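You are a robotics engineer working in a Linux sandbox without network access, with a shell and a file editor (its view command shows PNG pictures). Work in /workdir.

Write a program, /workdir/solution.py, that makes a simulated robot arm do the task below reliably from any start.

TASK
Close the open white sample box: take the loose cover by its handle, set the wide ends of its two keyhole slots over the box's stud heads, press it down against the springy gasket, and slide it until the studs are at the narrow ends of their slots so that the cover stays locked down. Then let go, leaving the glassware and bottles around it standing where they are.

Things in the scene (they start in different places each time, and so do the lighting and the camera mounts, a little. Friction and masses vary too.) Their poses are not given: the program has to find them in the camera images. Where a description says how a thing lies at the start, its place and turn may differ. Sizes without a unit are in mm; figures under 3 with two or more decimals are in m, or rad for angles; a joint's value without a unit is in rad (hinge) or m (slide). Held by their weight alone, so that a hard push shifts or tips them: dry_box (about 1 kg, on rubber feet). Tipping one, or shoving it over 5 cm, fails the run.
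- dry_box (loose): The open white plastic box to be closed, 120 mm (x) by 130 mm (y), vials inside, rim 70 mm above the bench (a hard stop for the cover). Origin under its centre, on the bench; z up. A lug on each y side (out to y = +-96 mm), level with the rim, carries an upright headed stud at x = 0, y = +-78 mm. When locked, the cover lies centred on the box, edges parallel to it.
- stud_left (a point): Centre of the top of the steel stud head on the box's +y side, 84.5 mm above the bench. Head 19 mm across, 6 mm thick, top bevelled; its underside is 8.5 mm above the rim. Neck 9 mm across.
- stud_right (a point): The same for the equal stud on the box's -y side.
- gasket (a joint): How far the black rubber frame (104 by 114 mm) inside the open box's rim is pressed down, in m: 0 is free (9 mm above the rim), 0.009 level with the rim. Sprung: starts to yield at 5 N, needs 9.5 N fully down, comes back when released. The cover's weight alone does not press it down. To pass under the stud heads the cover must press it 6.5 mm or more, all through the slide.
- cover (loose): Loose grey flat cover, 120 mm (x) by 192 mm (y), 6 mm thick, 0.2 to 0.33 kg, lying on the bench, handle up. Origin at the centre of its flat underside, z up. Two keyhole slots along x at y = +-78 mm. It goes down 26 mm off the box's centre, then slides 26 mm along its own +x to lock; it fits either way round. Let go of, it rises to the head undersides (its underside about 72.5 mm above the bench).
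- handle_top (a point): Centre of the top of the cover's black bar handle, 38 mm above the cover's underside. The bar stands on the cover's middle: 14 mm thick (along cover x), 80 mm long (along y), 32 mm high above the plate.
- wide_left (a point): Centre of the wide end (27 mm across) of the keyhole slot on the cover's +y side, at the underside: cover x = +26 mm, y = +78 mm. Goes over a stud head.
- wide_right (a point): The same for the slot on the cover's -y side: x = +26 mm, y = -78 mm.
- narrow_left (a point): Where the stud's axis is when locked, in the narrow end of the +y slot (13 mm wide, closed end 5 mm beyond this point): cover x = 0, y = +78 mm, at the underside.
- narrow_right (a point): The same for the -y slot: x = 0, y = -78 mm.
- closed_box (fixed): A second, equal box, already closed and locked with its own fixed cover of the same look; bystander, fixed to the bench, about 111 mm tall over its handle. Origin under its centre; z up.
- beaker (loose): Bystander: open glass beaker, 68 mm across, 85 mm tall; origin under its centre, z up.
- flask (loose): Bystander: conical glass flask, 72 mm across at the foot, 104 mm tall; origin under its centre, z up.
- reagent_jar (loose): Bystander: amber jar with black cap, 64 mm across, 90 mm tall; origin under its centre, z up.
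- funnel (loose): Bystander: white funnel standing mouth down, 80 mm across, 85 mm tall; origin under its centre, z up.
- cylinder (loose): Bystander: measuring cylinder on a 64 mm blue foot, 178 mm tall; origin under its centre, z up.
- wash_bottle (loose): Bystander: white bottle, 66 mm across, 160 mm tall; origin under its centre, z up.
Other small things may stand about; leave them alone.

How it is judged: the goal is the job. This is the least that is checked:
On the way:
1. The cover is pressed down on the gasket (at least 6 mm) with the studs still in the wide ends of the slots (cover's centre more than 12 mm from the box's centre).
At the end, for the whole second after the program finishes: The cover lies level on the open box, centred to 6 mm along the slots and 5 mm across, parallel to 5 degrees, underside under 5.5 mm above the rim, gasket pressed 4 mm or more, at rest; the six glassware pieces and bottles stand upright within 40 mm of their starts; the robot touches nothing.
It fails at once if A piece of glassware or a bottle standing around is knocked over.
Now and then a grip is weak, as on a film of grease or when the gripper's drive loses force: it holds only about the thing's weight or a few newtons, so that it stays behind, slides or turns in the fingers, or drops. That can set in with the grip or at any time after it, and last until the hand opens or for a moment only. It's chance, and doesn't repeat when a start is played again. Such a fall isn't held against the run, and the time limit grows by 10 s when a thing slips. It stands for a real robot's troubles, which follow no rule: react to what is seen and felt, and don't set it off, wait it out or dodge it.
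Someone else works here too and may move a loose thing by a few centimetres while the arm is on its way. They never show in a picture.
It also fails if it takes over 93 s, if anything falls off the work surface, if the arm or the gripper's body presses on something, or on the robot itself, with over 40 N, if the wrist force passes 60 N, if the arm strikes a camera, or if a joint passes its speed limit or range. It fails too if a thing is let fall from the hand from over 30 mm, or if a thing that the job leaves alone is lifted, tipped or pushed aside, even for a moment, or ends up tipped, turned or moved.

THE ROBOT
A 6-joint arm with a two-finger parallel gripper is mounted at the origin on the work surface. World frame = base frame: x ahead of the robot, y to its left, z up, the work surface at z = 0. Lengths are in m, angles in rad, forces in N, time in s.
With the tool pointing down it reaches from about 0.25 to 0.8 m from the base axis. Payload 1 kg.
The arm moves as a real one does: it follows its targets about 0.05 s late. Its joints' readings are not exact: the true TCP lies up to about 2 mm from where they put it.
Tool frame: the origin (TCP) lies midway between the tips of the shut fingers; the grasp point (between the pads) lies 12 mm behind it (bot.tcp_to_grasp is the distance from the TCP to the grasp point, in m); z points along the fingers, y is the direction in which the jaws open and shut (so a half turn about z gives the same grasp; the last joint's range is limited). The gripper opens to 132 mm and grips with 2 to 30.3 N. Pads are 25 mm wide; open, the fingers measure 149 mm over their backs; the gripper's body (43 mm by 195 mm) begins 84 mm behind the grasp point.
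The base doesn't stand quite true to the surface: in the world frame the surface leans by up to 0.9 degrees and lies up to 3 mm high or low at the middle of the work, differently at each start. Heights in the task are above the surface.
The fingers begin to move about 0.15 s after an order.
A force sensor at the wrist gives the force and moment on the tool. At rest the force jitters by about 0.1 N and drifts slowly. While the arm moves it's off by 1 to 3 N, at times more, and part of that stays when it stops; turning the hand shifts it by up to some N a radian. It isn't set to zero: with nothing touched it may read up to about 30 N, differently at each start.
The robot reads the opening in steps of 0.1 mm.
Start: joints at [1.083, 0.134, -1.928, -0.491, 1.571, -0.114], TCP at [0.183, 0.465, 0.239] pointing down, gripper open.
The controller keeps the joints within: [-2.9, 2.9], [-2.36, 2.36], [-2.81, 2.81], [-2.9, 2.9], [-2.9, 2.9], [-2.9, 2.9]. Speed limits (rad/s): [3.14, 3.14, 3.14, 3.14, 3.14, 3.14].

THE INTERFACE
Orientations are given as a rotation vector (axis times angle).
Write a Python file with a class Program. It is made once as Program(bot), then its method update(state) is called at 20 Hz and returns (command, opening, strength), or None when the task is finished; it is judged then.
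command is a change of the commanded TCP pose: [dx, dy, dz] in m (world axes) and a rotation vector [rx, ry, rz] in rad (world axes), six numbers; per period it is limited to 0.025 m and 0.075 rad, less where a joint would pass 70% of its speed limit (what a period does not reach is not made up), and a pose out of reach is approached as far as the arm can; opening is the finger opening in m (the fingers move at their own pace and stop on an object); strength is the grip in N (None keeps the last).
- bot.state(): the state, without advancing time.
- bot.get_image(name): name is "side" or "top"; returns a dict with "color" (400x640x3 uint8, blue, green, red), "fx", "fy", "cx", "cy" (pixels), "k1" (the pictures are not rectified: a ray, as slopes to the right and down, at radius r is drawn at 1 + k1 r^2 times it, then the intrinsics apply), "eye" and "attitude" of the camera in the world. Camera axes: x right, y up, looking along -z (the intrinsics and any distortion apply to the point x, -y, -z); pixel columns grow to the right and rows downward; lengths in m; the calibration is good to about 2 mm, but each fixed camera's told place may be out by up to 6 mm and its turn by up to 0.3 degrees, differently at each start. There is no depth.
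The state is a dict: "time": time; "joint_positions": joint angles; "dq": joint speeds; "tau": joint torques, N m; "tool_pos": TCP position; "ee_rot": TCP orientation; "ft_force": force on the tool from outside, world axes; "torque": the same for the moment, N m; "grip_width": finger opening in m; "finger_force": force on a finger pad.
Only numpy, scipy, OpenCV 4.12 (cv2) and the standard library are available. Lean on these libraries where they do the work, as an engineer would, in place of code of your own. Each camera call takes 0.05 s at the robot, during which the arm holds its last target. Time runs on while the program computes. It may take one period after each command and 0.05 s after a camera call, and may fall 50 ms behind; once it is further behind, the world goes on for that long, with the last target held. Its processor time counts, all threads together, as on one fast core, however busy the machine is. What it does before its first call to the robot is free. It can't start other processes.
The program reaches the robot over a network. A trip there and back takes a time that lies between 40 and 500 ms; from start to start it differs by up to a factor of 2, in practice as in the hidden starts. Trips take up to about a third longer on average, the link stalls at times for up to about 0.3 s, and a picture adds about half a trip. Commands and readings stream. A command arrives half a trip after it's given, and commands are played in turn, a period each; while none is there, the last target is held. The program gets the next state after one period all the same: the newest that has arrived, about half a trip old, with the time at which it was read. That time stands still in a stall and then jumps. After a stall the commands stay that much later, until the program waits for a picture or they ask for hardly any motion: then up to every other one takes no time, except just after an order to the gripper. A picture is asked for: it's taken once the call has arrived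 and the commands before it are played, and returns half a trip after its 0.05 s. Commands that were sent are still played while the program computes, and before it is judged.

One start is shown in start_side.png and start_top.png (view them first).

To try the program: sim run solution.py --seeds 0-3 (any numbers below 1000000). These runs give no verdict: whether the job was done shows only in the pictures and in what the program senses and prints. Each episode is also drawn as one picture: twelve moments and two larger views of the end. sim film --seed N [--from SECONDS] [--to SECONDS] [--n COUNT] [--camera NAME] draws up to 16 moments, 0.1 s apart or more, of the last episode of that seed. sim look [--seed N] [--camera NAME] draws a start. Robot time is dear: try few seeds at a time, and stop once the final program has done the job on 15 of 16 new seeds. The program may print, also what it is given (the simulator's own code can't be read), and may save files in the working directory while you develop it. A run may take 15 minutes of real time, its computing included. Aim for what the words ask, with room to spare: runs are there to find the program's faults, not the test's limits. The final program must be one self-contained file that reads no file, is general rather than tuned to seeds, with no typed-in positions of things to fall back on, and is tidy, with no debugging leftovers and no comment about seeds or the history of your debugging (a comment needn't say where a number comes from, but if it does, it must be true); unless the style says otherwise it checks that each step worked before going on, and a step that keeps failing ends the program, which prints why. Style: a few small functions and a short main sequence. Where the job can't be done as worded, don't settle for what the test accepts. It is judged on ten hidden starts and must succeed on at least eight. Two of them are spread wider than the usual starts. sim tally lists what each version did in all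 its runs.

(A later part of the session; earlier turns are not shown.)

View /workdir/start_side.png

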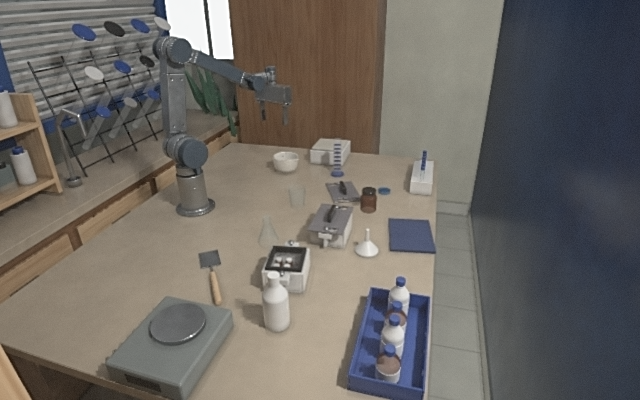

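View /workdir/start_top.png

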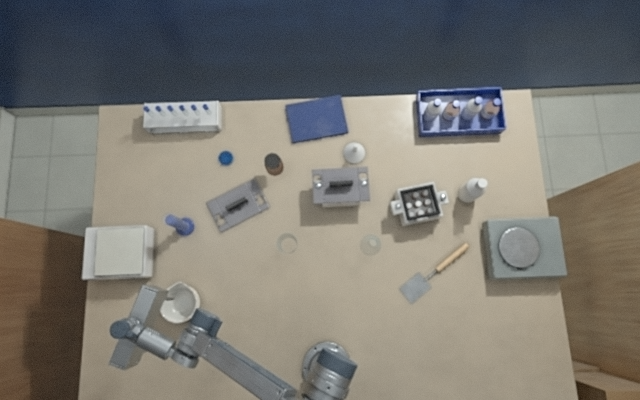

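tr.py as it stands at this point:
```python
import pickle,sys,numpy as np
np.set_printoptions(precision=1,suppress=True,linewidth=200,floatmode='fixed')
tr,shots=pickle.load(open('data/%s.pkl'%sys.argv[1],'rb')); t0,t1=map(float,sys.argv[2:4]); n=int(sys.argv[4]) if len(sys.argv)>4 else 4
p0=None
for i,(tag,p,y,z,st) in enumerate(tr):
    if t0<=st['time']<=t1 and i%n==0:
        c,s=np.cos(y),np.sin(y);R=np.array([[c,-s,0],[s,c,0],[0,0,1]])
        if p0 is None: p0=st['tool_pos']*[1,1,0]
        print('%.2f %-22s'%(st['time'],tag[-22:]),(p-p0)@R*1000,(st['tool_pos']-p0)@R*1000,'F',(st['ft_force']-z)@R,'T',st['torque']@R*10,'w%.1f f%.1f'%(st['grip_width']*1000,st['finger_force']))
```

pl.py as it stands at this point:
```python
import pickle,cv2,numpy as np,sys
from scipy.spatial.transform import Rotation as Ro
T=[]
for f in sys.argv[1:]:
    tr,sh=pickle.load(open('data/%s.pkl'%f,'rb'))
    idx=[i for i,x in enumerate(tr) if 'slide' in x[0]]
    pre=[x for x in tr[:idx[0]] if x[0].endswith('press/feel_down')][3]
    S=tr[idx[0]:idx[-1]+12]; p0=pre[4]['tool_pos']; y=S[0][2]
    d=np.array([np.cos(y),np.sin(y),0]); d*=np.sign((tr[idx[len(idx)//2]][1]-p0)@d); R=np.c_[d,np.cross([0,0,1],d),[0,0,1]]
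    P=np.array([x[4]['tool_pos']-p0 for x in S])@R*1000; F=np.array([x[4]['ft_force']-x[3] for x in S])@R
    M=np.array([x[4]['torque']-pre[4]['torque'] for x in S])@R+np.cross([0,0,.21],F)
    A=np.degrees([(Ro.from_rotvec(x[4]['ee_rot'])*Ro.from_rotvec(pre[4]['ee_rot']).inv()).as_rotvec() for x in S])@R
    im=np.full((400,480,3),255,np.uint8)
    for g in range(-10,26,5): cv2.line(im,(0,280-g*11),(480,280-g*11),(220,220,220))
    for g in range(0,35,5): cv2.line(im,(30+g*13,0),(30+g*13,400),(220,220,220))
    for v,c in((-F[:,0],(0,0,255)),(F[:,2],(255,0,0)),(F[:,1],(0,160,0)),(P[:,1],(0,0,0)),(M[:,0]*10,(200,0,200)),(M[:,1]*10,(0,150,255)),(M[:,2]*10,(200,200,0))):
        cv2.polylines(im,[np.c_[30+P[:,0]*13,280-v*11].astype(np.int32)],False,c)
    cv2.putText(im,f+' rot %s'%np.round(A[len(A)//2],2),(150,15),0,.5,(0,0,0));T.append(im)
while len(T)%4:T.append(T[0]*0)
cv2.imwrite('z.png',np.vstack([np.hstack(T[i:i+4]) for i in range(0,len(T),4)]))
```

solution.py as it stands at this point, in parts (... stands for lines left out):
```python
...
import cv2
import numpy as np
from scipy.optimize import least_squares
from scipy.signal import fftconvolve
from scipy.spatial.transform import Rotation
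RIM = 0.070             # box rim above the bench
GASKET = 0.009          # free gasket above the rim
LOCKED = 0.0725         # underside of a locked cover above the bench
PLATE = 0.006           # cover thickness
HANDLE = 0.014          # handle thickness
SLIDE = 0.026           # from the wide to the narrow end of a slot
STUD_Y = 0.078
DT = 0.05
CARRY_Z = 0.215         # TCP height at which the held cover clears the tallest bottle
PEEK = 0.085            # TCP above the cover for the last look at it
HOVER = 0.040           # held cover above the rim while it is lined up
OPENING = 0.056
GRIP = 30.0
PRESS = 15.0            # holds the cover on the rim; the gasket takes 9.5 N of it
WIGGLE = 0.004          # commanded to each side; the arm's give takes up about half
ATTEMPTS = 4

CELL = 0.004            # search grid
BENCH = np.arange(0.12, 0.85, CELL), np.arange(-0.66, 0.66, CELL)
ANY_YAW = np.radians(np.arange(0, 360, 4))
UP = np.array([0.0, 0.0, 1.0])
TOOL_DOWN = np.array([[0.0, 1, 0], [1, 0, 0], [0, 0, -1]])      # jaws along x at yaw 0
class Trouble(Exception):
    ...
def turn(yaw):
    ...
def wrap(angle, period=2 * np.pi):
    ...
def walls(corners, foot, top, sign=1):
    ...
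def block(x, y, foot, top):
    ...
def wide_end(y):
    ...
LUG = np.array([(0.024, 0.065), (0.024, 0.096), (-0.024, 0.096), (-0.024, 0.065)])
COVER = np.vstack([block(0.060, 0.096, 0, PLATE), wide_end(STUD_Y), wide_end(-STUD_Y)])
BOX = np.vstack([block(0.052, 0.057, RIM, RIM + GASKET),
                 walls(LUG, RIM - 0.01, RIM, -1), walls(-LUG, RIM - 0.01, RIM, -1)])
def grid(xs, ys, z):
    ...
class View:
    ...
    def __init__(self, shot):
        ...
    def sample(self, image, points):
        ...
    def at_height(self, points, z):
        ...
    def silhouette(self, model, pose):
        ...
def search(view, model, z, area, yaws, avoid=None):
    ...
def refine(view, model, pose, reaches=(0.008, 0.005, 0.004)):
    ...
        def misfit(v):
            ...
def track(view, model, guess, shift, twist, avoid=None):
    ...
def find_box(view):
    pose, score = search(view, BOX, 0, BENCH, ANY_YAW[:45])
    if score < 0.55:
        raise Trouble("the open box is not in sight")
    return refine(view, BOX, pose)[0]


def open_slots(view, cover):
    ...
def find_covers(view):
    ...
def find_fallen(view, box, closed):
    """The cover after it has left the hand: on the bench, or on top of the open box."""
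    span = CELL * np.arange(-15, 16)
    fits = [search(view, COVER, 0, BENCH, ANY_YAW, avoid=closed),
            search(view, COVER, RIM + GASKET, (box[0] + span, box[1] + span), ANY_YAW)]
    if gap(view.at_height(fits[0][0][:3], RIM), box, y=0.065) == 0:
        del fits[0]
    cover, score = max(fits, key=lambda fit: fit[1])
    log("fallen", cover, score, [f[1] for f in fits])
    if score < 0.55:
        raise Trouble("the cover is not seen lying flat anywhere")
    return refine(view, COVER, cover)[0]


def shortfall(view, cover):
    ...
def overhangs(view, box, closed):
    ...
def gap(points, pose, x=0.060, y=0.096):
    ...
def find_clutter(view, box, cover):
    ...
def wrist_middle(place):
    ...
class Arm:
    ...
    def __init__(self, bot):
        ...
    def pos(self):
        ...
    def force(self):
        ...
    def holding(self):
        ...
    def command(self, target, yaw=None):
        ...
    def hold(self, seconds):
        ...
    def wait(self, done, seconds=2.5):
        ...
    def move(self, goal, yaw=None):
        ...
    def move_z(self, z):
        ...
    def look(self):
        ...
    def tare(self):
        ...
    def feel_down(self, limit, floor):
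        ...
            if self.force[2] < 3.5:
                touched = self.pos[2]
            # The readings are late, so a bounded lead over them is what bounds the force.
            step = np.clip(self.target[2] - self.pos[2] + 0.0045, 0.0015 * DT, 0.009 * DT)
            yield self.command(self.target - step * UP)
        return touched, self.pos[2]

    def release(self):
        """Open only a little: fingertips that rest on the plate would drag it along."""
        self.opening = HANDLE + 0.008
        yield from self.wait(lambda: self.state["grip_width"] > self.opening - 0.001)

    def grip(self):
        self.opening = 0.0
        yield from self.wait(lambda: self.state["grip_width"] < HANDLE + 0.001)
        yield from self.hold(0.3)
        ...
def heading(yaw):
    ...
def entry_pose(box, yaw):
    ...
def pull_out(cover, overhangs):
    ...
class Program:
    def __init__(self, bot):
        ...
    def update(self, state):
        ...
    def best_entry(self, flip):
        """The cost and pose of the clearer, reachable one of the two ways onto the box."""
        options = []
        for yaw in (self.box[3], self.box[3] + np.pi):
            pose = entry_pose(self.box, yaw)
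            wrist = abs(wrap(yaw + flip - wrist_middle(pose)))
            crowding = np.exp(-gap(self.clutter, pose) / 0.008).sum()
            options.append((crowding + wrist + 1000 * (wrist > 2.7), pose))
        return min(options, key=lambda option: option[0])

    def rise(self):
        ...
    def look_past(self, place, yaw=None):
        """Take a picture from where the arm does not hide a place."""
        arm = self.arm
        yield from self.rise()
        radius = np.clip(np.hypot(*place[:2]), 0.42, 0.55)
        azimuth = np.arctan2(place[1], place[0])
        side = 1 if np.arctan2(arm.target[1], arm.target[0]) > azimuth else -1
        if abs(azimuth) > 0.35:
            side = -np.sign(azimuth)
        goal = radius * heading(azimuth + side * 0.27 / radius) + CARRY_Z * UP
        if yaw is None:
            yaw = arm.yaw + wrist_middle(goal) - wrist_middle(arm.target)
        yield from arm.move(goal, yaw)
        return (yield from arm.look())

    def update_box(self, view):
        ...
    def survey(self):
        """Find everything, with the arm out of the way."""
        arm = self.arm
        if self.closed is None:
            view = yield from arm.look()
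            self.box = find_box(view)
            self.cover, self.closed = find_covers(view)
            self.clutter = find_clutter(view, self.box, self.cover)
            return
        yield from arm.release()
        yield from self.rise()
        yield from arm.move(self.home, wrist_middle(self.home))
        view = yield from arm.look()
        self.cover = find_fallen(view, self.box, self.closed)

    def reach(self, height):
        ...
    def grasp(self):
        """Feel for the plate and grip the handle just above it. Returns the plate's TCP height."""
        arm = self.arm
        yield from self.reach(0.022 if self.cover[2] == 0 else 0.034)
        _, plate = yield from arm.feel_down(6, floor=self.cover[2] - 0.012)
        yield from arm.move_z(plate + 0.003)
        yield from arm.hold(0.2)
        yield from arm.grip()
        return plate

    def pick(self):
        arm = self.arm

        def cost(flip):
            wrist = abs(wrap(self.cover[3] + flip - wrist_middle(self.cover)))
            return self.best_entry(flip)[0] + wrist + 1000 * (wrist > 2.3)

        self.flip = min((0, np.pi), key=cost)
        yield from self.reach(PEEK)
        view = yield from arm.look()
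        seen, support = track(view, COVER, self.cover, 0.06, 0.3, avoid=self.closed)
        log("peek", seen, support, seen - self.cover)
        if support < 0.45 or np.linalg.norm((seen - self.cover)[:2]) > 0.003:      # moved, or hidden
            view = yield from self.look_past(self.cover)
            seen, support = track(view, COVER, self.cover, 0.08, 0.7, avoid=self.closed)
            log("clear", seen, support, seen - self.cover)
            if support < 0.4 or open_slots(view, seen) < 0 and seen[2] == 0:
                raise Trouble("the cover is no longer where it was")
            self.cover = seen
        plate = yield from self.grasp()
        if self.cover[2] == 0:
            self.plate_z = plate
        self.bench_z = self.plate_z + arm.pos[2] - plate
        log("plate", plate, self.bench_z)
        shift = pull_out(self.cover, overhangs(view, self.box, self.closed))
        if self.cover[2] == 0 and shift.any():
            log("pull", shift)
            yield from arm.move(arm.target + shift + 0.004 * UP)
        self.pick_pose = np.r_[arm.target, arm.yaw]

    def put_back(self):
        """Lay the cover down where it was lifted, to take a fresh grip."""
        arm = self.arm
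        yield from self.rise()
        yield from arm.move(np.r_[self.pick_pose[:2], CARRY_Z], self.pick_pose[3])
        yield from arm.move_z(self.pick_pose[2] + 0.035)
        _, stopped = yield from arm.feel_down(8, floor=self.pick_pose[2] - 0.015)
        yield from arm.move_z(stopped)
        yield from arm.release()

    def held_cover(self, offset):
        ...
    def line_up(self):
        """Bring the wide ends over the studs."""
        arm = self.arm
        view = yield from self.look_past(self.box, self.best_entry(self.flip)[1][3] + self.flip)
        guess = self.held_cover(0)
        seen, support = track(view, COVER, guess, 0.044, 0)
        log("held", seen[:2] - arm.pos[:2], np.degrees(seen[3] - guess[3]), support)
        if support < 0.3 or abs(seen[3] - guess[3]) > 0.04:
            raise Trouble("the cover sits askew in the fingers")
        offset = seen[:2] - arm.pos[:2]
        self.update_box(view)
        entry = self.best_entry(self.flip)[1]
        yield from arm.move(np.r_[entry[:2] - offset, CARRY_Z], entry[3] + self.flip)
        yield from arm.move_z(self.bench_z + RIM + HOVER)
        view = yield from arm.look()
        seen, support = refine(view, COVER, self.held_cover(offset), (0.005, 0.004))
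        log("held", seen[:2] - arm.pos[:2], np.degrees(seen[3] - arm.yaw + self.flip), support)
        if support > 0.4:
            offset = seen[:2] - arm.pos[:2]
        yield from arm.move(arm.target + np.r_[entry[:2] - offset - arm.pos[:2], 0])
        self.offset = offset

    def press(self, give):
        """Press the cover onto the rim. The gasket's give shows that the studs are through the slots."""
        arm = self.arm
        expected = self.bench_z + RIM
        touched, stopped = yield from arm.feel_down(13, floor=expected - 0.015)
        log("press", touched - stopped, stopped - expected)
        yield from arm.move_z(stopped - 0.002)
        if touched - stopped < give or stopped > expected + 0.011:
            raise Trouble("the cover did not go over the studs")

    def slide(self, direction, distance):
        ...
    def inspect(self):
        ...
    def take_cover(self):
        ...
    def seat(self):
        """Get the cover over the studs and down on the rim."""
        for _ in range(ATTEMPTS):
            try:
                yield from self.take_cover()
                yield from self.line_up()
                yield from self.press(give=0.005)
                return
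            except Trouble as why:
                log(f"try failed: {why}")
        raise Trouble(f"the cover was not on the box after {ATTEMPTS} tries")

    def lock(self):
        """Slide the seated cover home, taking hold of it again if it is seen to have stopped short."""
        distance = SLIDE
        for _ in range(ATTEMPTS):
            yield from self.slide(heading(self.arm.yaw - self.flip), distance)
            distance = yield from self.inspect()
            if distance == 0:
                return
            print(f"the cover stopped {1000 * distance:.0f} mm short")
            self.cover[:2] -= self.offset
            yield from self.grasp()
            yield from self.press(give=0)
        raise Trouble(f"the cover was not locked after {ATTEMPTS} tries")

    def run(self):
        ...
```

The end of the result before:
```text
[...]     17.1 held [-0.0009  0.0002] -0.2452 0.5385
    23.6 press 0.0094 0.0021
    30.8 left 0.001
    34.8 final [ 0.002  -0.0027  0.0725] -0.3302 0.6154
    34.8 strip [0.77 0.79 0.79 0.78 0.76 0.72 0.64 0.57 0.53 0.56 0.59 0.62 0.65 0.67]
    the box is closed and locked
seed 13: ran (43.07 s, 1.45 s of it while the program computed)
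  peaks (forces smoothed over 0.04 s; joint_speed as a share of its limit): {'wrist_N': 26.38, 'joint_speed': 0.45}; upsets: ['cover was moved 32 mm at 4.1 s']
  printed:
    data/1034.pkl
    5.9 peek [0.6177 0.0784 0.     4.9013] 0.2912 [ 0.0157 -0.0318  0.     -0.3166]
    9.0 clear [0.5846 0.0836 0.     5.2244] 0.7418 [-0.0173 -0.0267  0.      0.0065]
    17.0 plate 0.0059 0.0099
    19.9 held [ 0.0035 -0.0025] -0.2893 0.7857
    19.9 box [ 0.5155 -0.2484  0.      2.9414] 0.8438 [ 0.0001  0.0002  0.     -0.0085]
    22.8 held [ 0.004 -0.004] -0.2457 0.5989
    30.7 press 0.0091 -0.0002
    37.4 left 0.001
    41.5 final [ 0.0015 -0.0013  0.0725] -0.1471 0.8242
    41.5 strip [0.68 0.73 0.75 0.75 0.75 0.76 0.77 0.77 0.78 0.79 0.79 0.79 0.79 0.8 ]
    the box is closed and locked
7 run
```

```bash
cd /workdir; python3 tr.py fa61 17 24 4; echo; python3 tr.py 21ec 28 33.5 5; echo; python3 tr.py 21ec 13.5 24 10; echo; python3 tr.py 4b96 16 24 6; echo; python3 tr.py a337 29.5 32.8 3; python3 pl.py 4b96 fa61 5a9e 7473 21ec a337 1034
```

View /workdir/z.png

```text
17.13 r/pick/grasp/grip/wait [ 2.5 -1.1  9.2] [0.0 0.0 6.4] F [ 6.3 -3.9 20.4] T [ -8.7 -18.1  -0.5] w56.0 f10.0
17.33 r/pick/grasp/grip/wait [ 2.5 -1.1  9.2] [ 1.4 -0.8  8.5] F [-0.0  0.0  0.6] T [-1.0  0.8  0.2] w56.0 f0.0
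17.53 r/pick/grasp/grip/wait [ 2.5 -1.1  9.2] [ 1.3 -0.8  9.7] F [ 0.1  0.1 -0.1] T [-0.9  0.7  0.1] w56.0 f0.0
17.73 r/pick/grasp/grip/wait [ 2.5 -1.1  9.2] [ 2.0 -1.2 10.0] F [ 0.0  0.1 -0.2] T [-1.0  0.6  0.1] w29.8 f0.0
17.93 r/pick/grasp/grip/hold [ 2.5 -1.1  9.2] [ 2.2 -1.4 10.1] F [-0.7  0.7 -0.6] T [-0.5  1.2  0.2] w13.9 f29.9
18.10 _past/rise/move_z/move [ 2.5 -1.1 10.4] [ 2.3 -1.5 10.1] F [-0.7  0.4 -0.9] T [-0.5  1.0  0.1] w14.0 f10.0
18.33 _past/rise/move_z/move [ 2.5 -1.1 36.7] [ 2.3 -1.5 10.1] F [-0.5  0.2 -1.0] T [-0.5  1.1  0.1] w14.0 f10.0
18.50 _past/rise/move_z/move [ 2.5 -1.1 89.2] [ 2.4 -1.5 10.1] F [-0.6  0.3 -1.1] T [-0.5  1.1  0.2] w14.0 f10.0
18.62 _past/rise/move_z/move [  2.5  -1.1 149.7] [ 2.5 -1.6 10.7] F [-0.7  0.0 -1.1] T [-1.1  1.2  0.2] w14.0 f10.0
18.89 _past/rise/move_z/move [  2.5  -1.1 197.1] [ 3.3 -2.5 33.4] F [-0.8 -0.1 -1.6] T [-0.9  1.9  0.0] w13.9 f9.9
19.12 _past/rise/move_z/move [  2.5  -1.1 215.0] [ 5.8 -3.9 91.1] F [0.6 0.2 0.0] T [-1.0  0.7  0.2] w0.5 f0.0
19.34 line_up/look_past/move [  1.9  -2.8 215.0] [  4.5  -3.4 160.1] F [-0.9  0.4  0.7] T [-1.0  0.8  0.2] w0.5 f0.0
19.52 line_up/look_past/move [ -0.1  -7.9 215.0] [  3.7  -3.2 200.0] F [-0.7 -0.2  0.6] T [-0.9  0.8  0.0] w0.5 f0.0
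19.68 line_up/look_past/move [ -4.7 -15.7 215.0] [  2.8  -3.0 216.0] F [ 0.3 -0.2  0.9] T [-0.9  0.9  0.1] w0.5 f0.0
19.90 line_up/look_past/move [-13.2 -24.9 215.0] [  1.3  -4.4 216.2] F [0.4 0.0 0.3] T [-0.7  0.9  0.2] w0.5 f0.0
20.07 line_up/look_past/move [-26.8 -33.5 215.0] [ -2.9  -7.3 216.3] F [ 0.2 -0.2  0.5] T [-0.6  1.1  0.1] w0.5 f0.0
20.30 line_up/look_past/move [-46.2 -38.5 215.0] [-12.5 -10.8 216.3] F [0.6 0.4 0.6] T [-0.5  1.1  0.0] w0.5 f0.0
20.52 line_up/look_past/move [-70.5 -36.5 215.0] [-26.5 -12.8 215.4] F [ 0.6 -0.5 -0.4] T [-0.4  1.0  0.1] w0.5 f0.0
20.71 line_up/look_past/move [-97.1 -24.5 215.0] [-42.7  -8.7 215.5] F [ 0.3 -0.2 -0.1] T [-0.3  1.1  0.1] w0.5 f0.0
20.91 line_up/look_past/move [-122.0   -0.7  215.0] [-60.3   3.0 215.5] F [-0.6 -0.1  0.3] T [-0.2  1.9  0.1] w0.5 f0.0
21.08 line_up/look_past/move [-140.1   34.4  215.0] [-67.2  21.3 215.6] F [-0.1 -1.0  0.1] T [-0.0  1.1  0.1] w0.5 f0.0
21.32 line_up/look_past/move [-147.0   78.2  215.0] [-81.2  50.4 215.6] F [-0.2 -0.9  0.8] T [-0.1  1.2 -0.1] w0.5 f0.0
21.54 line_up/look_past/move [-140.1  125.7  215.0] [-83.1  85.3 215.6] F [-0.4 -1.3  0.6] T [-0.2  1.1 -0.0] w0.5 f0.0
21.73 line_up/look_past/move [-119.1  171.4  215.0] [-72.2 120.5 215.6] F [-0.2 -1.7 -0.3] T [-0.1  1.2 -0.1] w0.5 f0.0
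21.92 line_up/look_past/move [-86.7 210.6 215.0] [-51.1 152.6 215.6] F [-1.0 -1.5 -0.1] T [-0.2  1.1 -0.0] w0.5 f0.0
22.14 line_up/look_past/move [-47.4 240.1 215.0] [-24.7 183.9 215.7] F [-0.1 -1.2 -0.4] T [-0.2  1.1 -0.1] w0.5 f0.0
22.26 line_up/look_past/move [ -6.2 259.4 215.0] [  7.9 197.6 215.7] F [-1.0 -1.1 -0.3] T [-0.3  1.1 -0.1] w0.5 f0.0
22.52 line_up/look_past/move [ 31.9 269.7 215.0] [ 37.6 220.9 215.7] F [-0.8 -0.6 -0.2] T [-0.4  1.2 -0.1] w0.5 f0.0
22.69 line_up/look_past/move [ 63.2 273.7 215.0] [ 64.4 230.0 215.7] F [-0.8 -1.1 -0.4] T [-0.5  1.0 -0.1] w0.5 f0.0
22.91 line_up/look_past/move [ 85.2 274.3 215.0] [ 84.6 241.3 215.7] F [-1.0 -0.9  0.2] T [-0.7  1.0  0.0] w0.5 f0.0
23.11 line_up/look_past/move [ 96.5 273.9 215.0] [ 95.9 251.0 215.7] F [-1.1 -1.4  0.1] T [-0.7  0.9  0.0] w0.5 f0.0
23.34 up/look_past/look/hold [ 97.9 273.8 215.0] [ 98.4 262.5 215.7] F [-0.8 -1.8 -0.2] T [-0.8  0.7  0.0] w0.5 f0.0

28.06 seat/press/feel_down   [-0.1 -0.4 94.7] [ 0.0  0.0 98.9] F [-0.2 -0.2  0.2] T [-0.5 -0.5  0.7] w13.9 f30.0
28.30 seat/press/feel_down   [-0.1 -0.4 92.7] [ 0.0  0.0 97.2] F [-0.2 -0.3  0.4] T [-0.5 -0.4  0.7] w13.9 f30.0
28.55 seat/press/feel_down   [-0.1 -0.4 91.5] [ 0.1  0.1 96.0] F [-0.5 -0.2  0.2] T [-0.5 -0.5  0.7] w13.9 f30.0
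28.73 seat/press/feel_down   [-0.1 -0.4 90.2] [ 0.1  0.1 94.7] F [-0.0 -0.1  0.3] T [-0.5 -0.5  0.7] w13.9 f30.0
29.07 seat/press/feel_down   [-0.1 -0.4 88.2] [ 0.2  0.1 92.7] F [-0.1 -0.3  0.2] T [-0.4 -0.6  0.7] w13.9 f30.0
29.27 seat/press/feel_down   [-0.1 -0.4 86.9] [ 0.1  0.1 91.4] F [ 0.0 -0.2  0.1] T [-0.4 -0.6  0.7] w13.9 f30.0
29.57 seat/press/feel_down   [-0.1 -0.4 85.0] [ 0.1  0.0 88.9] F [ 0.1 -0.3  0.2] T [-0.4 -0.5  0.7] w13.9 f30.0
29.76 seat/press/feel_down   [-0.1 -0.4 83.3] [ 0.1  0.1 87.8] F [-0.1 -0.2  0.1] T [-0.4 -0.6  0.7] w13.9 f30.0
30.07 seat/press/feel_down   [-0.1 -0.4 81.8] [ 0.2  0.2 85.6] F [-0.5 -0.6  1.4] T [-0.9 -0.5  0.6] w13.9 f30.0
30.26 seat/press/feel_down   [-0.1 -0.4 80.4] [ 0.4  0.5 85.0] F [-2.3 -1.5  4.8] T [-3.1  1.4  0.2] w13.9 f30.0
30.53 seat/press/feel_down   [-0.1 -0.4 78.9] [ 0.4  0.4 83.4] F [-2.0 -0.9  5.8] T [-2.4  0.4  0.3] w13.9 f30.0
30.82 seat/press/feel_down   [-0.1 -0.4 77.2] [ 0.4  0.4 81.7] F [-1.6 -0.6  6.3] T [-1.5 -0.6  0.3] w13.9 f30.0
31.07 seat/press/feel_down   [-0.1 -0.4 75.8] [ 0.4  0.4 80.1] F [-1.0 -0.3  6.9] T [-0.6 -1.7  0.4] w13.9 f30.0
31.32 seat/press/feel_down   [-0.1 -0.4 74.0] [ 0.4  0.4 78.5] F [-1.0 -0.4  7.9] T [-0.8 -1.7  0.4] w13.9 f30.0
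31.52 seat/press/feel_down   [-0.1 -0.4 73.6] [ 0.4  0.4 78.1] F [-1.9 -1.1  8.4] T [-1.9 -0.4  0.3] w13.9 f30.0
31.82 seat/press/feel_down   [-0.1 -0.4 71.5] [ 0.4  0.4 75.9] F [-1.9 -0.8  9.0] T [-1.6  0.2  0.3] w13.9 f30.0
32.08 seat/press/feel_down   [-0.1 -0.4 70.4] [ 0.4  0.8 74.9] F [-2.2 -0.6  9.3] T [-1.5  0.8  0.0] w13.9 f30.0
32.30 seat/press/feel_down   [-0.1 -0.4 69.0] [ 0.4  1.0 73.3] F [-2.0 -0.3  9.2] T [-0.5  0.0  0.0] w13.9 f30.0
32.54 seat/press/feel_down   [-0.1 -0.4 67.8] [ 0.4  1.0 72.3] F [-2.2 -0.3  9.1] T [-0.7  0.8 -0.0] w13.9 f30.0
32.80 seat/press/move_z/move [-0.1 -0.4 69.9] [ 0.7  1.4 71.8] F [-6.7 -4.9 19.8] T [-9.9  8.2 -0.3] w13.9 f35.8
33.07 lock/slide             [ 1.1  3.3 70.1] [ 1.2  1.8 71.8] F [-7.7 -5.6 23.5] T [-11.8  10.5  -0.2] w13.9 f38.5
33.30 lock/slide             [ 2.4 -3.2 70.2] [ 1.2  1.9 71.8] F [-3.5 -4.3 23.6] T [-8.8  2.6 -0.2] w13.9 f38.5

13.97 r/pick/grasp/grip/hold [-0.2  0.4  7.6] [0.0 0.0 8.7] F [-0.2 -0.2 -0.6] T [-1.1  1.4 -0.7] w13.9 f30.0
14.43 _past/rise/move_z/move [-0.2  0.4 73.4] [0.0 0.0 8.7] F [-0.6 -0.2  0.5] T [-1.4  3.0 -0.5] w13.9 f30.0
14.93 _past/rise/move_z/move [ -0.2   0.4 204.7] [ 2.9  2.6 63.0] F [ 0.4 -0.6 -2.3] T [-0.7  0.1 -0.7] w13.9 f30.0
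15.45 line_up/look_past/move [  3.5  -2.2 215.0] [  1.7   1.3 197.4] F [-0.4  0.2  0.2] T [-0.4 -0.2 -0.7] w13.9 f30.0
15.97 line_up/look_past/move [ 17.2 -19.0 215.0] [  1.9  -1.3 215.8] F [-0.0 -0.1 -2.5] T [-0.5  0.4 -0.7] w13.9 f30.0
16.37 line_up/look_past/move [ 21.1 -58.8 215.0] [  4.5 -15.7 216.4] F [-0.3 -0.2 -2.2] T [-0.4  0.5 -0.7] w13.9 f30.0
16.96 line_up/look_past/move [ -18.9 -109.0  215.0] [-12.6 -54.1 216.4] F [ 0.1 -0.0 -2.2] T [-0.2  0.4 -0.8] w13.9 f30.0
17.38 line_up/look_past/move [-114.2 -119.2  215.0] [-69.8 -63.7 216.4] F [ 0.5 -0.3 -2.4] T [-0.0  0.4 -0.7] w13.9 f30.0
17.98 line_up/look_past/move [-215.8  -42.3  215.0] [-156.2  -21.1  216.5] F [-0.2 -0.7 -2.0] T [-0.3  0.7  0.2] w13.9 f30.0
18.38 line_up/look_past/move [-250.7  100.6  215.0] [-171.1   83.7  216.4] F [ 0.1 -0.5 -1.8] T [-0.1  0.0  0.0] w13.9 f30.0
18.96 line_up/look_past/move [-202.1  236.5  215.0] [-152.9  200.7  216.4] F [-0.5 -0.7 -1.8] T [-0.2 -0.1  0.7] w13.9 f30.0
19.43 line_up/look_past/move [-121.1  317.2  215.0] [-92.8 279.5 216.5] F [-0.4 -0.1 -2.6] T [-0.4 -0.3  0.9] w13.9 f30.0
19.97 line_up/look_past/move [-68.5 346.7 215.0] [-56.5 326.3 216.5] F [-0.6 -0.8 -2.5] T [-0.4 -0.3  0.9] w13.9 f30.0
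21.12 seat/line_up/move      [-64.4 353.4 215.0] [-63.2 349.6 215.9] F [-0.1 -0.4 -2.1] T [-0.4 -0.5  0.7] w13.9 f30.0
21.64 seat/line_up/move      [-110.9  477.0  215.0] [-65.2 357.0 215.9] F [ 0.1 -1.9 -2.4] T [-1.7 -0.9  0.7] w13.9 f30.0
22.16 seat/line_up/move      [-194.7  597.4  215.0] [-118.1  490.3  217.7] F [ 0.1 -0.8 -1.5] T [-0.3 -0.6  0.7] w13.9 f30.0
22.64 at/line_up/move_z/move [-201.8  605.1  166.9] [-196.2  598.3  217.5] F [-0.6 -0.1 -2.5] T [0.3 0.2 0.7] w13.9 f30.0
23.15 seat/line_up/look/hold [-201.8  605.1  118.7] [-201.7  608.2  169.6] F [-0.2 -0.3 -1.6] T [-0.4 -0.4  0.7] w13.9 f30.0

16.54 seat/line_up/move      [ -0.3   0.8 215.0] [  0.0   0.0 215.6] F [ 0.5  0.2 -3.2] T [ 1.5  0.9 -0.3] w13.9 f30.0
16.86 seat/line_up/move      [ -3.9   7.4 215.0] [ -0.1   0.1 215.5] F [ 0.6  0.3 -3.2] T [ 1.6  0.6 -0.3] w13.9 f30.0
17.11 seat/line_up/move      [ -7.3  23.5 215.0] [ -0.8   2.2 215.5] F [ 0.4 -0.2 -3.4] T [ 1.6  0.3 -0.3] w13.9 f30.0
17.45 seat/line_up/move      [ -0.9  48.7 215.0] [ -0.8  14.6 215.5] F [ 0.6  0.3 -3.3] T [ 1.5 -0.1 -0.5] w13.9 f30.0
17.77 seat/line_up/move      [ 26.3  74.7 215.0] [ 10.5  34.4 215.5] F [ 0.0 -0.2 -3.2] T [ 1.6 -0.6 -0.6] w13.9 f30.0
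18.04 seat/line_up/move      [ 77.7  83.9 215.0] [ 38.6  46.2 215.4] F [ 0.5  0.5 -2.8] T [ 1.2 -1.1 -0.8] w13.9 f30.0
18.36 seat/line_up/move      [140.5  58.1 215.0] [ 79.1  38.3 215.5] F [ 0.0 -1.0 -3.5] T [ 0.9 -1.6 -1.0] w13.9 f30.0
18.65 seat/line_up/move      [189.5  -6.7 215.0] [123.3   3.0 215.4] F [-0.0  1.0 -3.3] T [ 0.1 -1.7 -1.0] w13.9 f30.0
18.95 seat/line_up/move      [204.3 -93.8 215.0] [150.2 -59.0 215.4] F [-0.0 -0.3 -2.3] T [-0.4 -1.7 -0.9] w13.9 f30.0
19.26 seat/line_up/move      [ 183.4 -177.1  215.0] [ 150.2 -131.7  215.3] F [ 0.5 -0.4 -2.9] T [-1.0 -1.5 -0.7] w13.9 f30.0
19.52 seat/line_up/move      [ 144.2 -237.9  215.0] [ 127.5 -191.7  215.3] F [-0.6  0.2 -3.8] T [-1.4 -1.2 -0.4] w13.9 f30.0
19.77 seat/line_up/move      [ 109.4 -271.6  215.0] [ 102.9 -232.6  215.3] F [ 0.1 -0.5 -3.5] T [-1.6 -1.0 -0.2] w13.9 f30.0
20.17 seat/line_up/move      [  95.9 -281.9  215.0] [  94.5 -267.8  215.3] F [ 0.5  0.5 -2.7] T [-1.6 -0.9  0.0] w13.9 f30.0
20.44 at/line_up/move_z/move [  95.9 -281.9  178.9] [  95.5 -279.4  215.3] F [-0.3 -0.0 -3.3] T [-1.5 -0.8  0.2] w13.9 f30.0
20.70 at/line_up/move_z/move [  95.9 -281.9  126.6] [  95.9 -282.0  215.2] F [-0.2  0.1 -2.8] T [-1.4 -0.9  0.2] w13.9 f30.0
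21.07 seat/line_up/look/hold [  95.9 -281.9  122.0] [  97.3 -282.3  162.9] F [ 0.6 -0.2 -3.6] T [-1.6 -0.8  0.3] w13.9 f30.0
21.92 ss/feel_down/tare/wait [  93.3 -286.1  122.0] [  95.8 -281.8  121.5] F [ 0.1  0.1 -3.2] T [-1.5 -0.9  0.1] w13.9 f30.0
22.20 ss/feel_down/tare/wait [  93.3 -286.1  122.0] [  94.6 -283.4  122.4] F [ 0.0  0.5 -2.8] T [-1.3 -0.9  0.3] w13.9 f30.0
22.53 t/press/feel_down/tare [  93.3 -286.1  122.0] [  93.5 -285.8  122.5] F [ 0.0  0.0 -3.2] T [-1.6 -0.9  0.2] w13.9 f30.0
22.83 seat/press/feel_down   [  93.3 -286.1  119.3] [  93.5 -285.8  122.4] F [ 0.0  0.2 -0.0] T [-1.6 -0.8  0.2] w13.9 f30.0
23.16 seat/press/feel_down   [  93.3 -286.1  118.1] [  93.6 -285.8  122.8] F [-0.2  0.1 -0.0] T [-1.6 -0.9  0.2] w13.9 f30.0
23.44 seat/press/feel_down   [  93.3 -286.1  117.3] [  93.9 -285.9  121.4] F [-0.1 -0.1 -0.2] T [-1.6 -0.9  0.3] w13.9 f30.0
23.74 seat/press/feel_down   [  93.3 -286.1  114.6] [  93.5 -285.8  118.8] F [ 0.1  0.1 -0.1] T [-1.5 -0.9  0.2] w13.9 f30.0

29.57 lock/slide             [ 6.9  0.3 81.6] [ 0.0  0.0 83.2] F [-5.9  0.9 13.9] T [ 3.2 13.2  3.5] w13.9 f30.0
29.72 lock/slide             [ 7.6  0.3 81.6] [ 0.7 -0.1 83.1] F [-5.9  0.7 13.9] T [ 2.8 13.3  3.5] w13.9 f30.0
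29.88 lock/slide             [ 8.3  0.3 81.6] [ 1.5 -0.1 83.1] F [-6.1  0.7 13.9] T [ 2.8 13.3  3.6] w13.9 f30.0
30.01 lock/slide             [ 8.9  0.3 81.5] [ 2.2 -0.1 83.1] F [-6.2  0.8 13.8] T [ 2.6 13.2  3.5] w13.9 f30.0
30.14 lock/slide             [ 9.3  0.3 81.5] [ 2.8 -0.1 83.1] F [-6.0  0.7 13.9] T [ 2.6 13.2  3.5] w13.9 f30.0
30.32 lock/slide             [ 9.7  0.3 81.5] [ 3.7 -0.1 83.1] F [-6.0  0.6 13.6] T [ 2.5 13.4  3.6] w13.9 f30.0
30.47 lock/slide             [10.0  0.3 81.5] [ 4.3 -0.1 83.1] F [-6.9  0.7 13.2] T [ 2.7 15.0  3.7] w13.9 f30.0
30.63 lock/slide             [10.3  0.3 81.4] [ 4.7 -0.1 83.1] F [-8.1  1.1 12.6] T [ 3.0 16.6  5.0] w13.9 f30.0
30.77 lock/slide/move        [ 9.7  0.2 82.1] [ 5.1 -0.1 83.1] F [-8.3  1.0 12.7] T [ 2.7 17.0  4.7] w13.9 f30.0
30.88 lock/slide/move        [ 5.1 -0.1 86.1] [ 5.4 -0.2 83.1] F [-8.4  0.8 12.6] T [ 2.6 17.1  4.6] w13.9 f30.0
31.07 lock/slide/hold        [ 5.1 -0.1 86.1] [ 5.8 -0.2 83.1] F [-8.5  0.8 12.7] T [ 2.4 17.2  4.5] w13.9 f30.0
31.22 ock/slide/release/wait [ 5.1 -0.1 86.1] [ 6.0 -0.2 83.1] F [-8.4  0.6 12.9] T [ 2.0 17.2  4.5] w13.9 f30.0
31.36 ock/slide/release/wait [ 5.1 -0.1 86.1] [ 6.2 -0.3 83.1] F [-8.3  0.6 12.7] T [ 2.1 16.8  4.5] w13.9 f30.0
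31.42 ock/slide/release/wait [ 5.1 -0.1 86.1] [ 6.3 -0.3 83.1] F [-8.5  1.0 11.4] T [ 3.6 18.0  5.1] w13.9 f30.0
31.68 ock/slide/release/wait [ 5.1 -0.1 86.1] [ 6.2 -0.2 84.0] F [ 0.1 -1.6  8.4] T [0.6 2.8 5.2] w13.9 f30.1
31.81 ock/slide/release/wait [ 5.1 -0.1 86.1] [ 7.2 -0.3 83.2] F [-0.3 -0.2  2.2] T [ 4.3 -1.1  4.0] w18.9 f0.0
31.98 _past/rise/move_z/move [ 5.1 -0.1 90.5] [ 7.3 -0.3 83.1] F [-0.1  0.0  2.3] T [ 4.5 -1.1  3.9] w21.9 f0.0
32.11 _past/rise/move_z/move [  5.1  -0.1 111.7] [ 7.3 -0.3 83.1] F [-0.1  0.1  2.3] T [ 4.6 -1.1  4.0] w22.0 f0.0
32.25 _past/rise/move_z/move [  5.1  -0.1 144.6] [ 6.4  0.0 84.0] F [-0.1  0.0  2.4] T [ 4.6 -1.1  4.0] w22.0 f0.0
32.42 _past/rise/move_z/move [  5.1  -0.1 179.3] [ 6.7 -0.1 86.4] F [ 0.1 -0.1  1.6] T [ 4.6 -1.0  3.9] w22.0 f0.0
32.48 _past/rise/move_z/move [  5.1  -0.1 205.3] [ 6.9 -0.1 90.5] F [-0.2  0.3  1.5] T [ 4.6 -1.1  4.0] w22.0 f0.0
32.58 _past/rise/move_z/move [  5.1  -0.1 215.0] [  6.3   0.1 108.0] F [ 0.2 -0.6  1.8] T [ 4.6 -0.9  4.0] w22.0 f0.0
```

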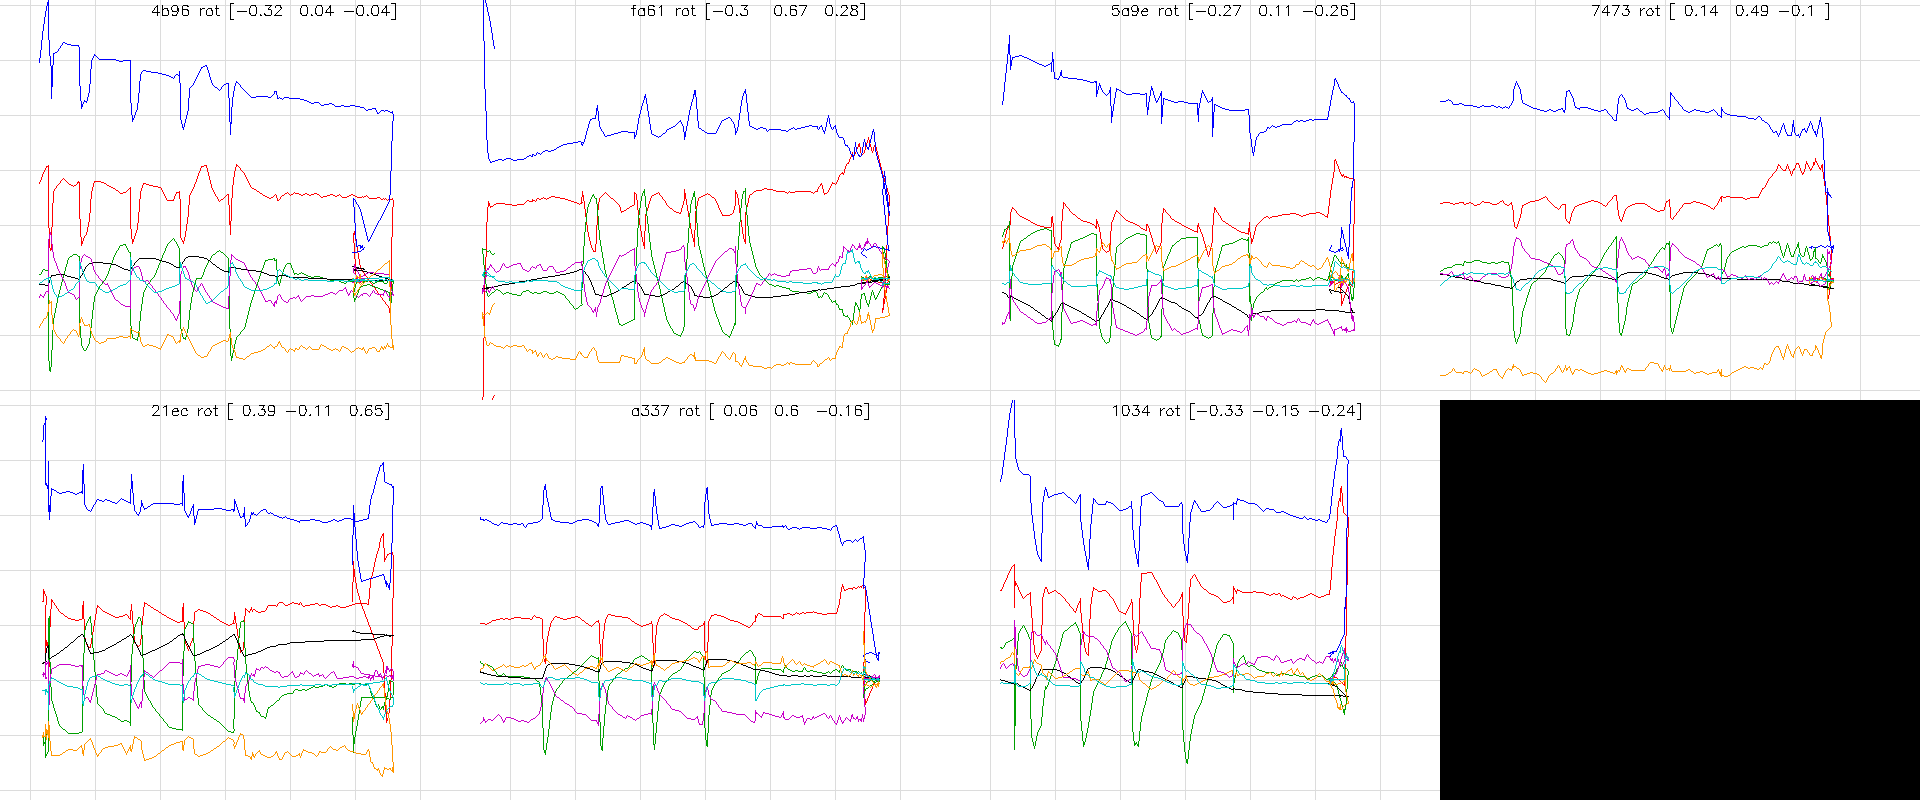

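```bash
cd /workdir; cp solution.py src.py; python3 - <<'E'
s=open('src.py').read()
def rep(a,b):
    global s
    assert a in s,a
    s=s.replace(a,b)
rep('''    def release(self):
        """Open only a little: fingertips that rest on the plate would drag it along."""
        self.opening = HANDLE + 0.008
''','''    def release(self, opening=HANDLE + 0.008):
        """Open only a little by default: fingertips that rest on the plate would drag it along."""
        self.opening = opening
        yield from self.hold(0.2)
''')
rep('''                yield from arm.release()
                yield from arm.grip()''','''                yield from arm.release(0.045)
                yield from arm.grip()''')
rep('''        yield from arm.release()
        yield from self.rise()
        yield from arm.move(self.home''','''        yield from arm.release(OPENING)
        yield from self.rise()
        yield from arm.move(self.home''')
rep('''        yield from arm.move_z(stopped)
        yield from arm.release()''','''        yield from arm.move_z(stopped + 0.001)
        yield from arm.release(OPENING)''')
rep('''        if yaw is None:
            yaw = arm.yaw + wrist_middle(goal) - wrist_middle(arm.target)
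        yield from arm.move(goal, yaw)
''','''        if yaw is None:
            wrist = arm.yaw - wrist_middle(arm.target)
        else:
            wrist = wrap(yaw - wrist_middle(place)) + wrist_middle(place) - wrist_middle(goal)
        yield from arm.move(goal, wrist_middle(goal) + np.clip(wrist, -WRIST, WRIST))
''')
rep("crowding + wrist + 1000 * (wrist > 2.7)","crowding + wrist + 10 * (wrist > 2.1) + 1000 * (wrist > WRIST - 0.1)")
rep("1000 * (wrist > 2.3)","1000 * (wrist > WRIST - 0.25)")
rep("WIGGLE = 0.004          # commanded to each side; the arm's give takes up about half","WIGGLE = 0.005          # commanded to each side; the arm's give takes up most of it\nWRIST = 2.75            # usable turn of the last joint to each side")
rep('''        view = yield from self.look_past(self.box, self.best_entry(self.flip)[1][3] + self.flip)
''','''        yaw = self.best_entry(self.flip)[1][3]
        view = yield from self.look_past(self.box, yaw + self.flip)
''')
rep("        entry = self.best_entry(self.flip)[1]\n","        entry = entry_pose(self.box, yaw + wrap(self.box[3] - yaw, np.pi))\n")
rep("0.022 if self.cover[2] == 0 else 0.034","0.022 if self.plate_z is None else 0.036")
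rep("floor=self.cover[2] - 0.012","floor=self.cover[2] - 0.014")
rep('''        if self.cover[2] == 0:
            self.plate_z = plate''','''        if self.plate_z is None:
            self.plate_z = plate''')
rep('''        self.pick_pose = np.r_[arm.target, arm.yaw]
''','''        self.pick_pose = np.r_[arm.target, arm.yaw]
        yield from self.rise()
        if not arm.holding:
            raise Trouble("the cover stayed behind")
''')
rep("score < 0.55:\n        raise Trouble(\"the cover is not seen","score < 0.6:\n        raise Trouble(\"the cover is not seen")
rep('''    def press(self, give):
        """Press the cover onto the rim. The gasket's give shows that the studs are through the slots."""''','''    def press(self):
        """Press the cover onto the rim. Returns how far it gave way after the first touch."""''')
rep("floor=expected - 0.015","floor=expected - 0.020")
rep('''        if touched - stopped < give or stopped > expected + 0.011:
            raise Trouble("the cover did not go over the studs")
''','''        if stopped > expected + 0.011:
            raise Trouble("the cover stopped well above the rim")
        return touched - stopped
''')
rep('''                yield from self.press(give=0.005)
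                return
''','''                if (yield from self.press()) < 0.005:
                    raise Trouble("the cover rests on the studs, not on the gasket")
                return
''')
rep("self.press(give=0)","self.press()")
rep('log(f"try failed: {why}")','print(f"try failed: {why}")')
rep("support < 0.4 or open_slots(view, seen) < 0 and seen[2] == 0:","support < 0.4:")
open('src.py','w').write(s)
E
cat > inj.py <<'E'

_Dev=Program
class Program(_Dev):
    mode=None; weak=False; done=False; n=0
    def update(s,st):
        r=super().update(st)
        if r is None: return r
        if s.mode is None and s.name: s.mode=MODES.get(s.name[5:9],'none'); print('mode',s.mode)
        tag=s.trace[-1][0]
        key={'carry':'line_up/look_past/move','descent':'press/feel_down','slide':'lock/slide'}.get(s.mode)
        if key and key in tag and not s.done:
            s.n+=1
            if s.n>20: s.weak=s.done=True; log('weak on')
        if s.weak and r[1]>0.02: s.weak=False
        return (r[0],r[1],2.0) if s.weak else r
    def slide(s,d,dist):
        if s.mode=='short' and not s.done: s.done=True; dist=0.008
        yield from super().slide(d,dist)
    def press(s):
        a=s.arm
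        if s.mode in('side','studs') and not s.done:
            s.done=True; yield from a.move(a.target+(0.003 if s.mode=='side' else 0.009)*heading(a.yaw+np.pi/2)*SIGN)
        return (yield from super().press())
E
(cat src.py dev.py; echo "SIGN=-1;MODES={'4b96':'carry','fa61':'studs','5a9e':'descent','7473':'slide','21ec':'short','a337':'side'}"; cat inj.py) > run.py; sim run run.py --seeds 7-12 | grep -v drawn
```

```text
seed 7: ran (40.01 s, 1.62 s of it while the program computed)
  peaks (forces smoothed over 0.04 s; joint_speed as a share of its limit): {'wrist_N': 23.76, 'joint_speed': 0.4}
  printed:
    data/4b96.pkl
    mode carry
    5.8 peek [0.5175 0.1024 0.     5.8278] 0.5385 [ 0.      0.0001  0.     -0.0055]
    11.1 plate 0.0085 0.012
    13.2 weak on
    16.5 held [-0.0014 -0.0027] 0.5423 0.7253
    16.5 box [ 0.604  -0.2492  0.      2.9226] 0.8312 [-0.0002 -0.0001  0.      0.0014]
    19.4 held [ 0.0006 -0.0042] 0.3045 0.6484
    27.5 press 0.0133 -0.0071
    34.5 left 0.0009
    38.5 final [ 0.0064 -0.0025  0.0725] 0.3109 0.6429
    38.5 strip [0.66 0.73 0.77 0.77 0.75 0.73 0.66 0.6  0.52 0.51 0.53 0.57 0.59 0.59]
    the box is closed and locked
seed 8: ran (91.46 s, 1.65 s of it while the program computed)
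  peaks (forces smoothed over 0.04 s; joint_speed as a share of its limit): {'wrist_N': 27.91, 'joint_speed': 0.35}; upsets: ['cover was moved 16 mm at 6.6 s']
  printed:
    data/fa61.pkl
    mode studs
    7.5 peek [ 0.4655 -0.2832  0.      6.1599] 0.4945 [ 0.0079  0.0123  0.     -0.0151]
    10.4 clear [ 0.4668 -0.2827  0.      6.1722] 0.7802 [ 0.0093  0.0129  0.     -0.0028]
    18.1 plate 0.0062 0.0101
    24.1 held [ 0.0011 -0.0037] -0.2228 0.7143
    24.1 box [0.43   0.2611 0.     0.2233] 0.8562 [-0.0001 -0.0002  0.     -0.0009]
    26.8 held [ 0.002  -0.0017] -0.2104 0.5385
    33.7 press 0.0002 0.014
    try failed: the cover stopped well above the rim
    36.9 box [0.4302 0.2612 0.     0.2255] 0.8625 [0.0002 0.0001 0.     0.0022]
    52.3 peek [ 0.4687 -0.2833  0.      6.1735] 0.5714 [ 0.0019 -0.0007  0.      0.0013]
    60.4 plate 0.0062 0.0102
    66.5 held [ 0.0014 -0.0029] -0.2489 0.6429
    66.5 box [0.4301 0.2612 0.     0.2253] 0.8812 [-0.0001 -0.      0.     -0.0002]
    69.3 held [ 0.002  -0.0011] -0.1106 0.5
    77.4 press 0.0092 -0.0004
    85.6 left 0.001
    89.7 final [0.0023 0.0001 0.0725] -0.4104 0.6758
    89.7 strip [1.03 1.1  1.09 1.03 0.96 0.93 0.94 0.96 0.98 0.99 1.   1.01 1.03 1.04]
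    the box is closed and locked
seed 9: ran (45.26 s, 1.53 s of it while the program computed)
  peaks (forces smoothed over 0.04 s; joint_speed as a share of its limit): {'wrist_N': 23.11, 'joint_speed': 0.44}; upsets: ['cover was moved 22 mm at 5.8 s']
  printed:
    data/5a9e.pkl
    mode descent
    6.6 peek [ 0.6732 -0.0763  0.      1.3189] 0.2582 [ 0.0284 -0.0263  0.     -0.3106]
    9.6 clear [ 0.6258 -0.0605  0.      1.631 ] 0.7967 [-0.0191 -0.0105  0.      0.0016]
    17.0 plate 0.0042 0.0076
    20.5 held [0.0052 0.0056] -0.4595 0.5495
    20.5 box [ 0.577  -0.2695  0.      0.2191] 0.7688 [-0.      0.0001  0.     -0.0028]
    23.3 held [0.005  0.0057] -0.2719 0.4451
    24.5 weak on
    30.1 press 0.0144 -0.0012
    the grip has given way; gripping again
    39.8 left 0.0009
    43.8 final [ 0.0024 -0.0023  0.0725] 0.2036 0.8132
    43.8 strip [0.69 0.74 0.76 0.76 0.77 0.77 0.78 0.77 0.78 0.79 0.79 0.79 0.79 0.78]
    the box is closed and locked
seed 10: ran (47.78 s, 1.58 s of it while the program computed)
  peaks (forces smoothed over 0.04 s; joint_speed as a share of its limit): {'wrist_N': 20.26, 'joint_speed': 0.46}
  printed:
    data/7473.pkl
    mode slide
    7.0 peek [ 0.5691 -0.1105  0.      4.6253] 0.2967 [-0.0044 -0.0037  0.     -0.1   ]
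    10.1 clear [ 0.5737 -0.1068  0.      4.7265] 0.6923 [ 0.0002 -0.      0.      0.0012]
    18.2 plate 0.0064 0.0098
    22.5 held [-0.0005 -0.0028] -1.182 0.7308
    22.5 box [ 0.6208 -0.3036  0.      2.8571] 0.8188 [-0.0004  0.0003  0.     -0.0026]
    25.6 held [-0.0017 -0.0021] -0.5944 0.5549
    34.6 press 0.0097 -0.002
    35.9 weak on
    41.7 left 0.0009
    46.2 final [ 0.0023 -0.0009  0.0725] -0.0974 0.6813
    46.2 strip [0.9  0.95 0.98 0.99 0.98 0.96 0.9  0.84 0.78 0.77 0.78 0.81 0.85 0.87]
    the box is closed and locked
seed 11: ran (64.0 s, 2.36 s of it while the program computed)
  peaks (forces smoothed over 0.04 s; joint_speed as a share of its limit): {'wrist_N': 24.15, 'joint_speed': 0.36}
  printed:
    data/21ec.pkl
    mode short
    9.6 peek [ 0.4818 -0.3884  0.      1.6477] 0.6099 [0.0003 0.0001 0.     0.0026]
    15.8 plate 0.0046 0.0088
    22.8 held [-0.0101 -0.0065] 0.1062 0.6538
    22.8 box [0.5243 0.233  0.     2.7753] 0.8375 [-0.0003 -0.0001  0.      0.0024]
    25.5 held [-0.0101 -0.0069] 0.2409 0.4176
    33.5 press 0.0098 -0.0027
    37.0 left 0.001
    41.1 final [-0.0168  0.0017  0.0725] 0.1641 0.6758
    41.1 strip [0.26 0.2  0.32 0.57 0.77 0.91 0.93 0.87 0.77 0.69 0.65 0.65 0.67 0.69]
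    the cover stopped 15 mm short
    54.6 press 0.0028 -0.0057
    58.6 left 0.0009
    62.5 final [0.0004 0.0053 0.0725] 0.0044 0.7363
    62.5 strip [0.58 0.63 0.66 0.68 0.68 0.69 0.69 0.7  0.71 0.72 0.73 0.73 0.74 0.75]
    the box is closed and locked
seed 12: ran (36.58 s, 0.91 s of it while the program computed)
  peaks (forces smoothed over 0.04 s; joint_speed as a share of its limit): {'wrist_N': 17.22, 'joint_speed': 0.44}
  printed:
    data/a337.pkl
    mode side
    5.9 peek [ 0.6214 -0.0598  0.      4.1523] 0.4505 [ 0.0004 -0.0014  0.      0.0068]
    11.2 plate 0.0081 0.0114
    14.5 held [0.0001 0.0003] -0.4512 0.7747
    14.5 box [ 0.574  -0.3149  0.      2.8742] 0.825 [ 0.0001  0.      0.     -0.0038]
    17.3 held [-0.0006  0.    ] -0.4239 0.533
    24.0 press 0.0096 0.0021
    31.1 left 0.001
    35.1 final [ 0.0034 -0.0083  0.0725] -0.3237 0.5989
    35.1 strip [0.72 0.77 0.8  0.8  0.79 0.75 0.7  0.63 0.56 0.55 0.58 0.62 0.65 0.67]
    the box is closed and locked
6 run
```

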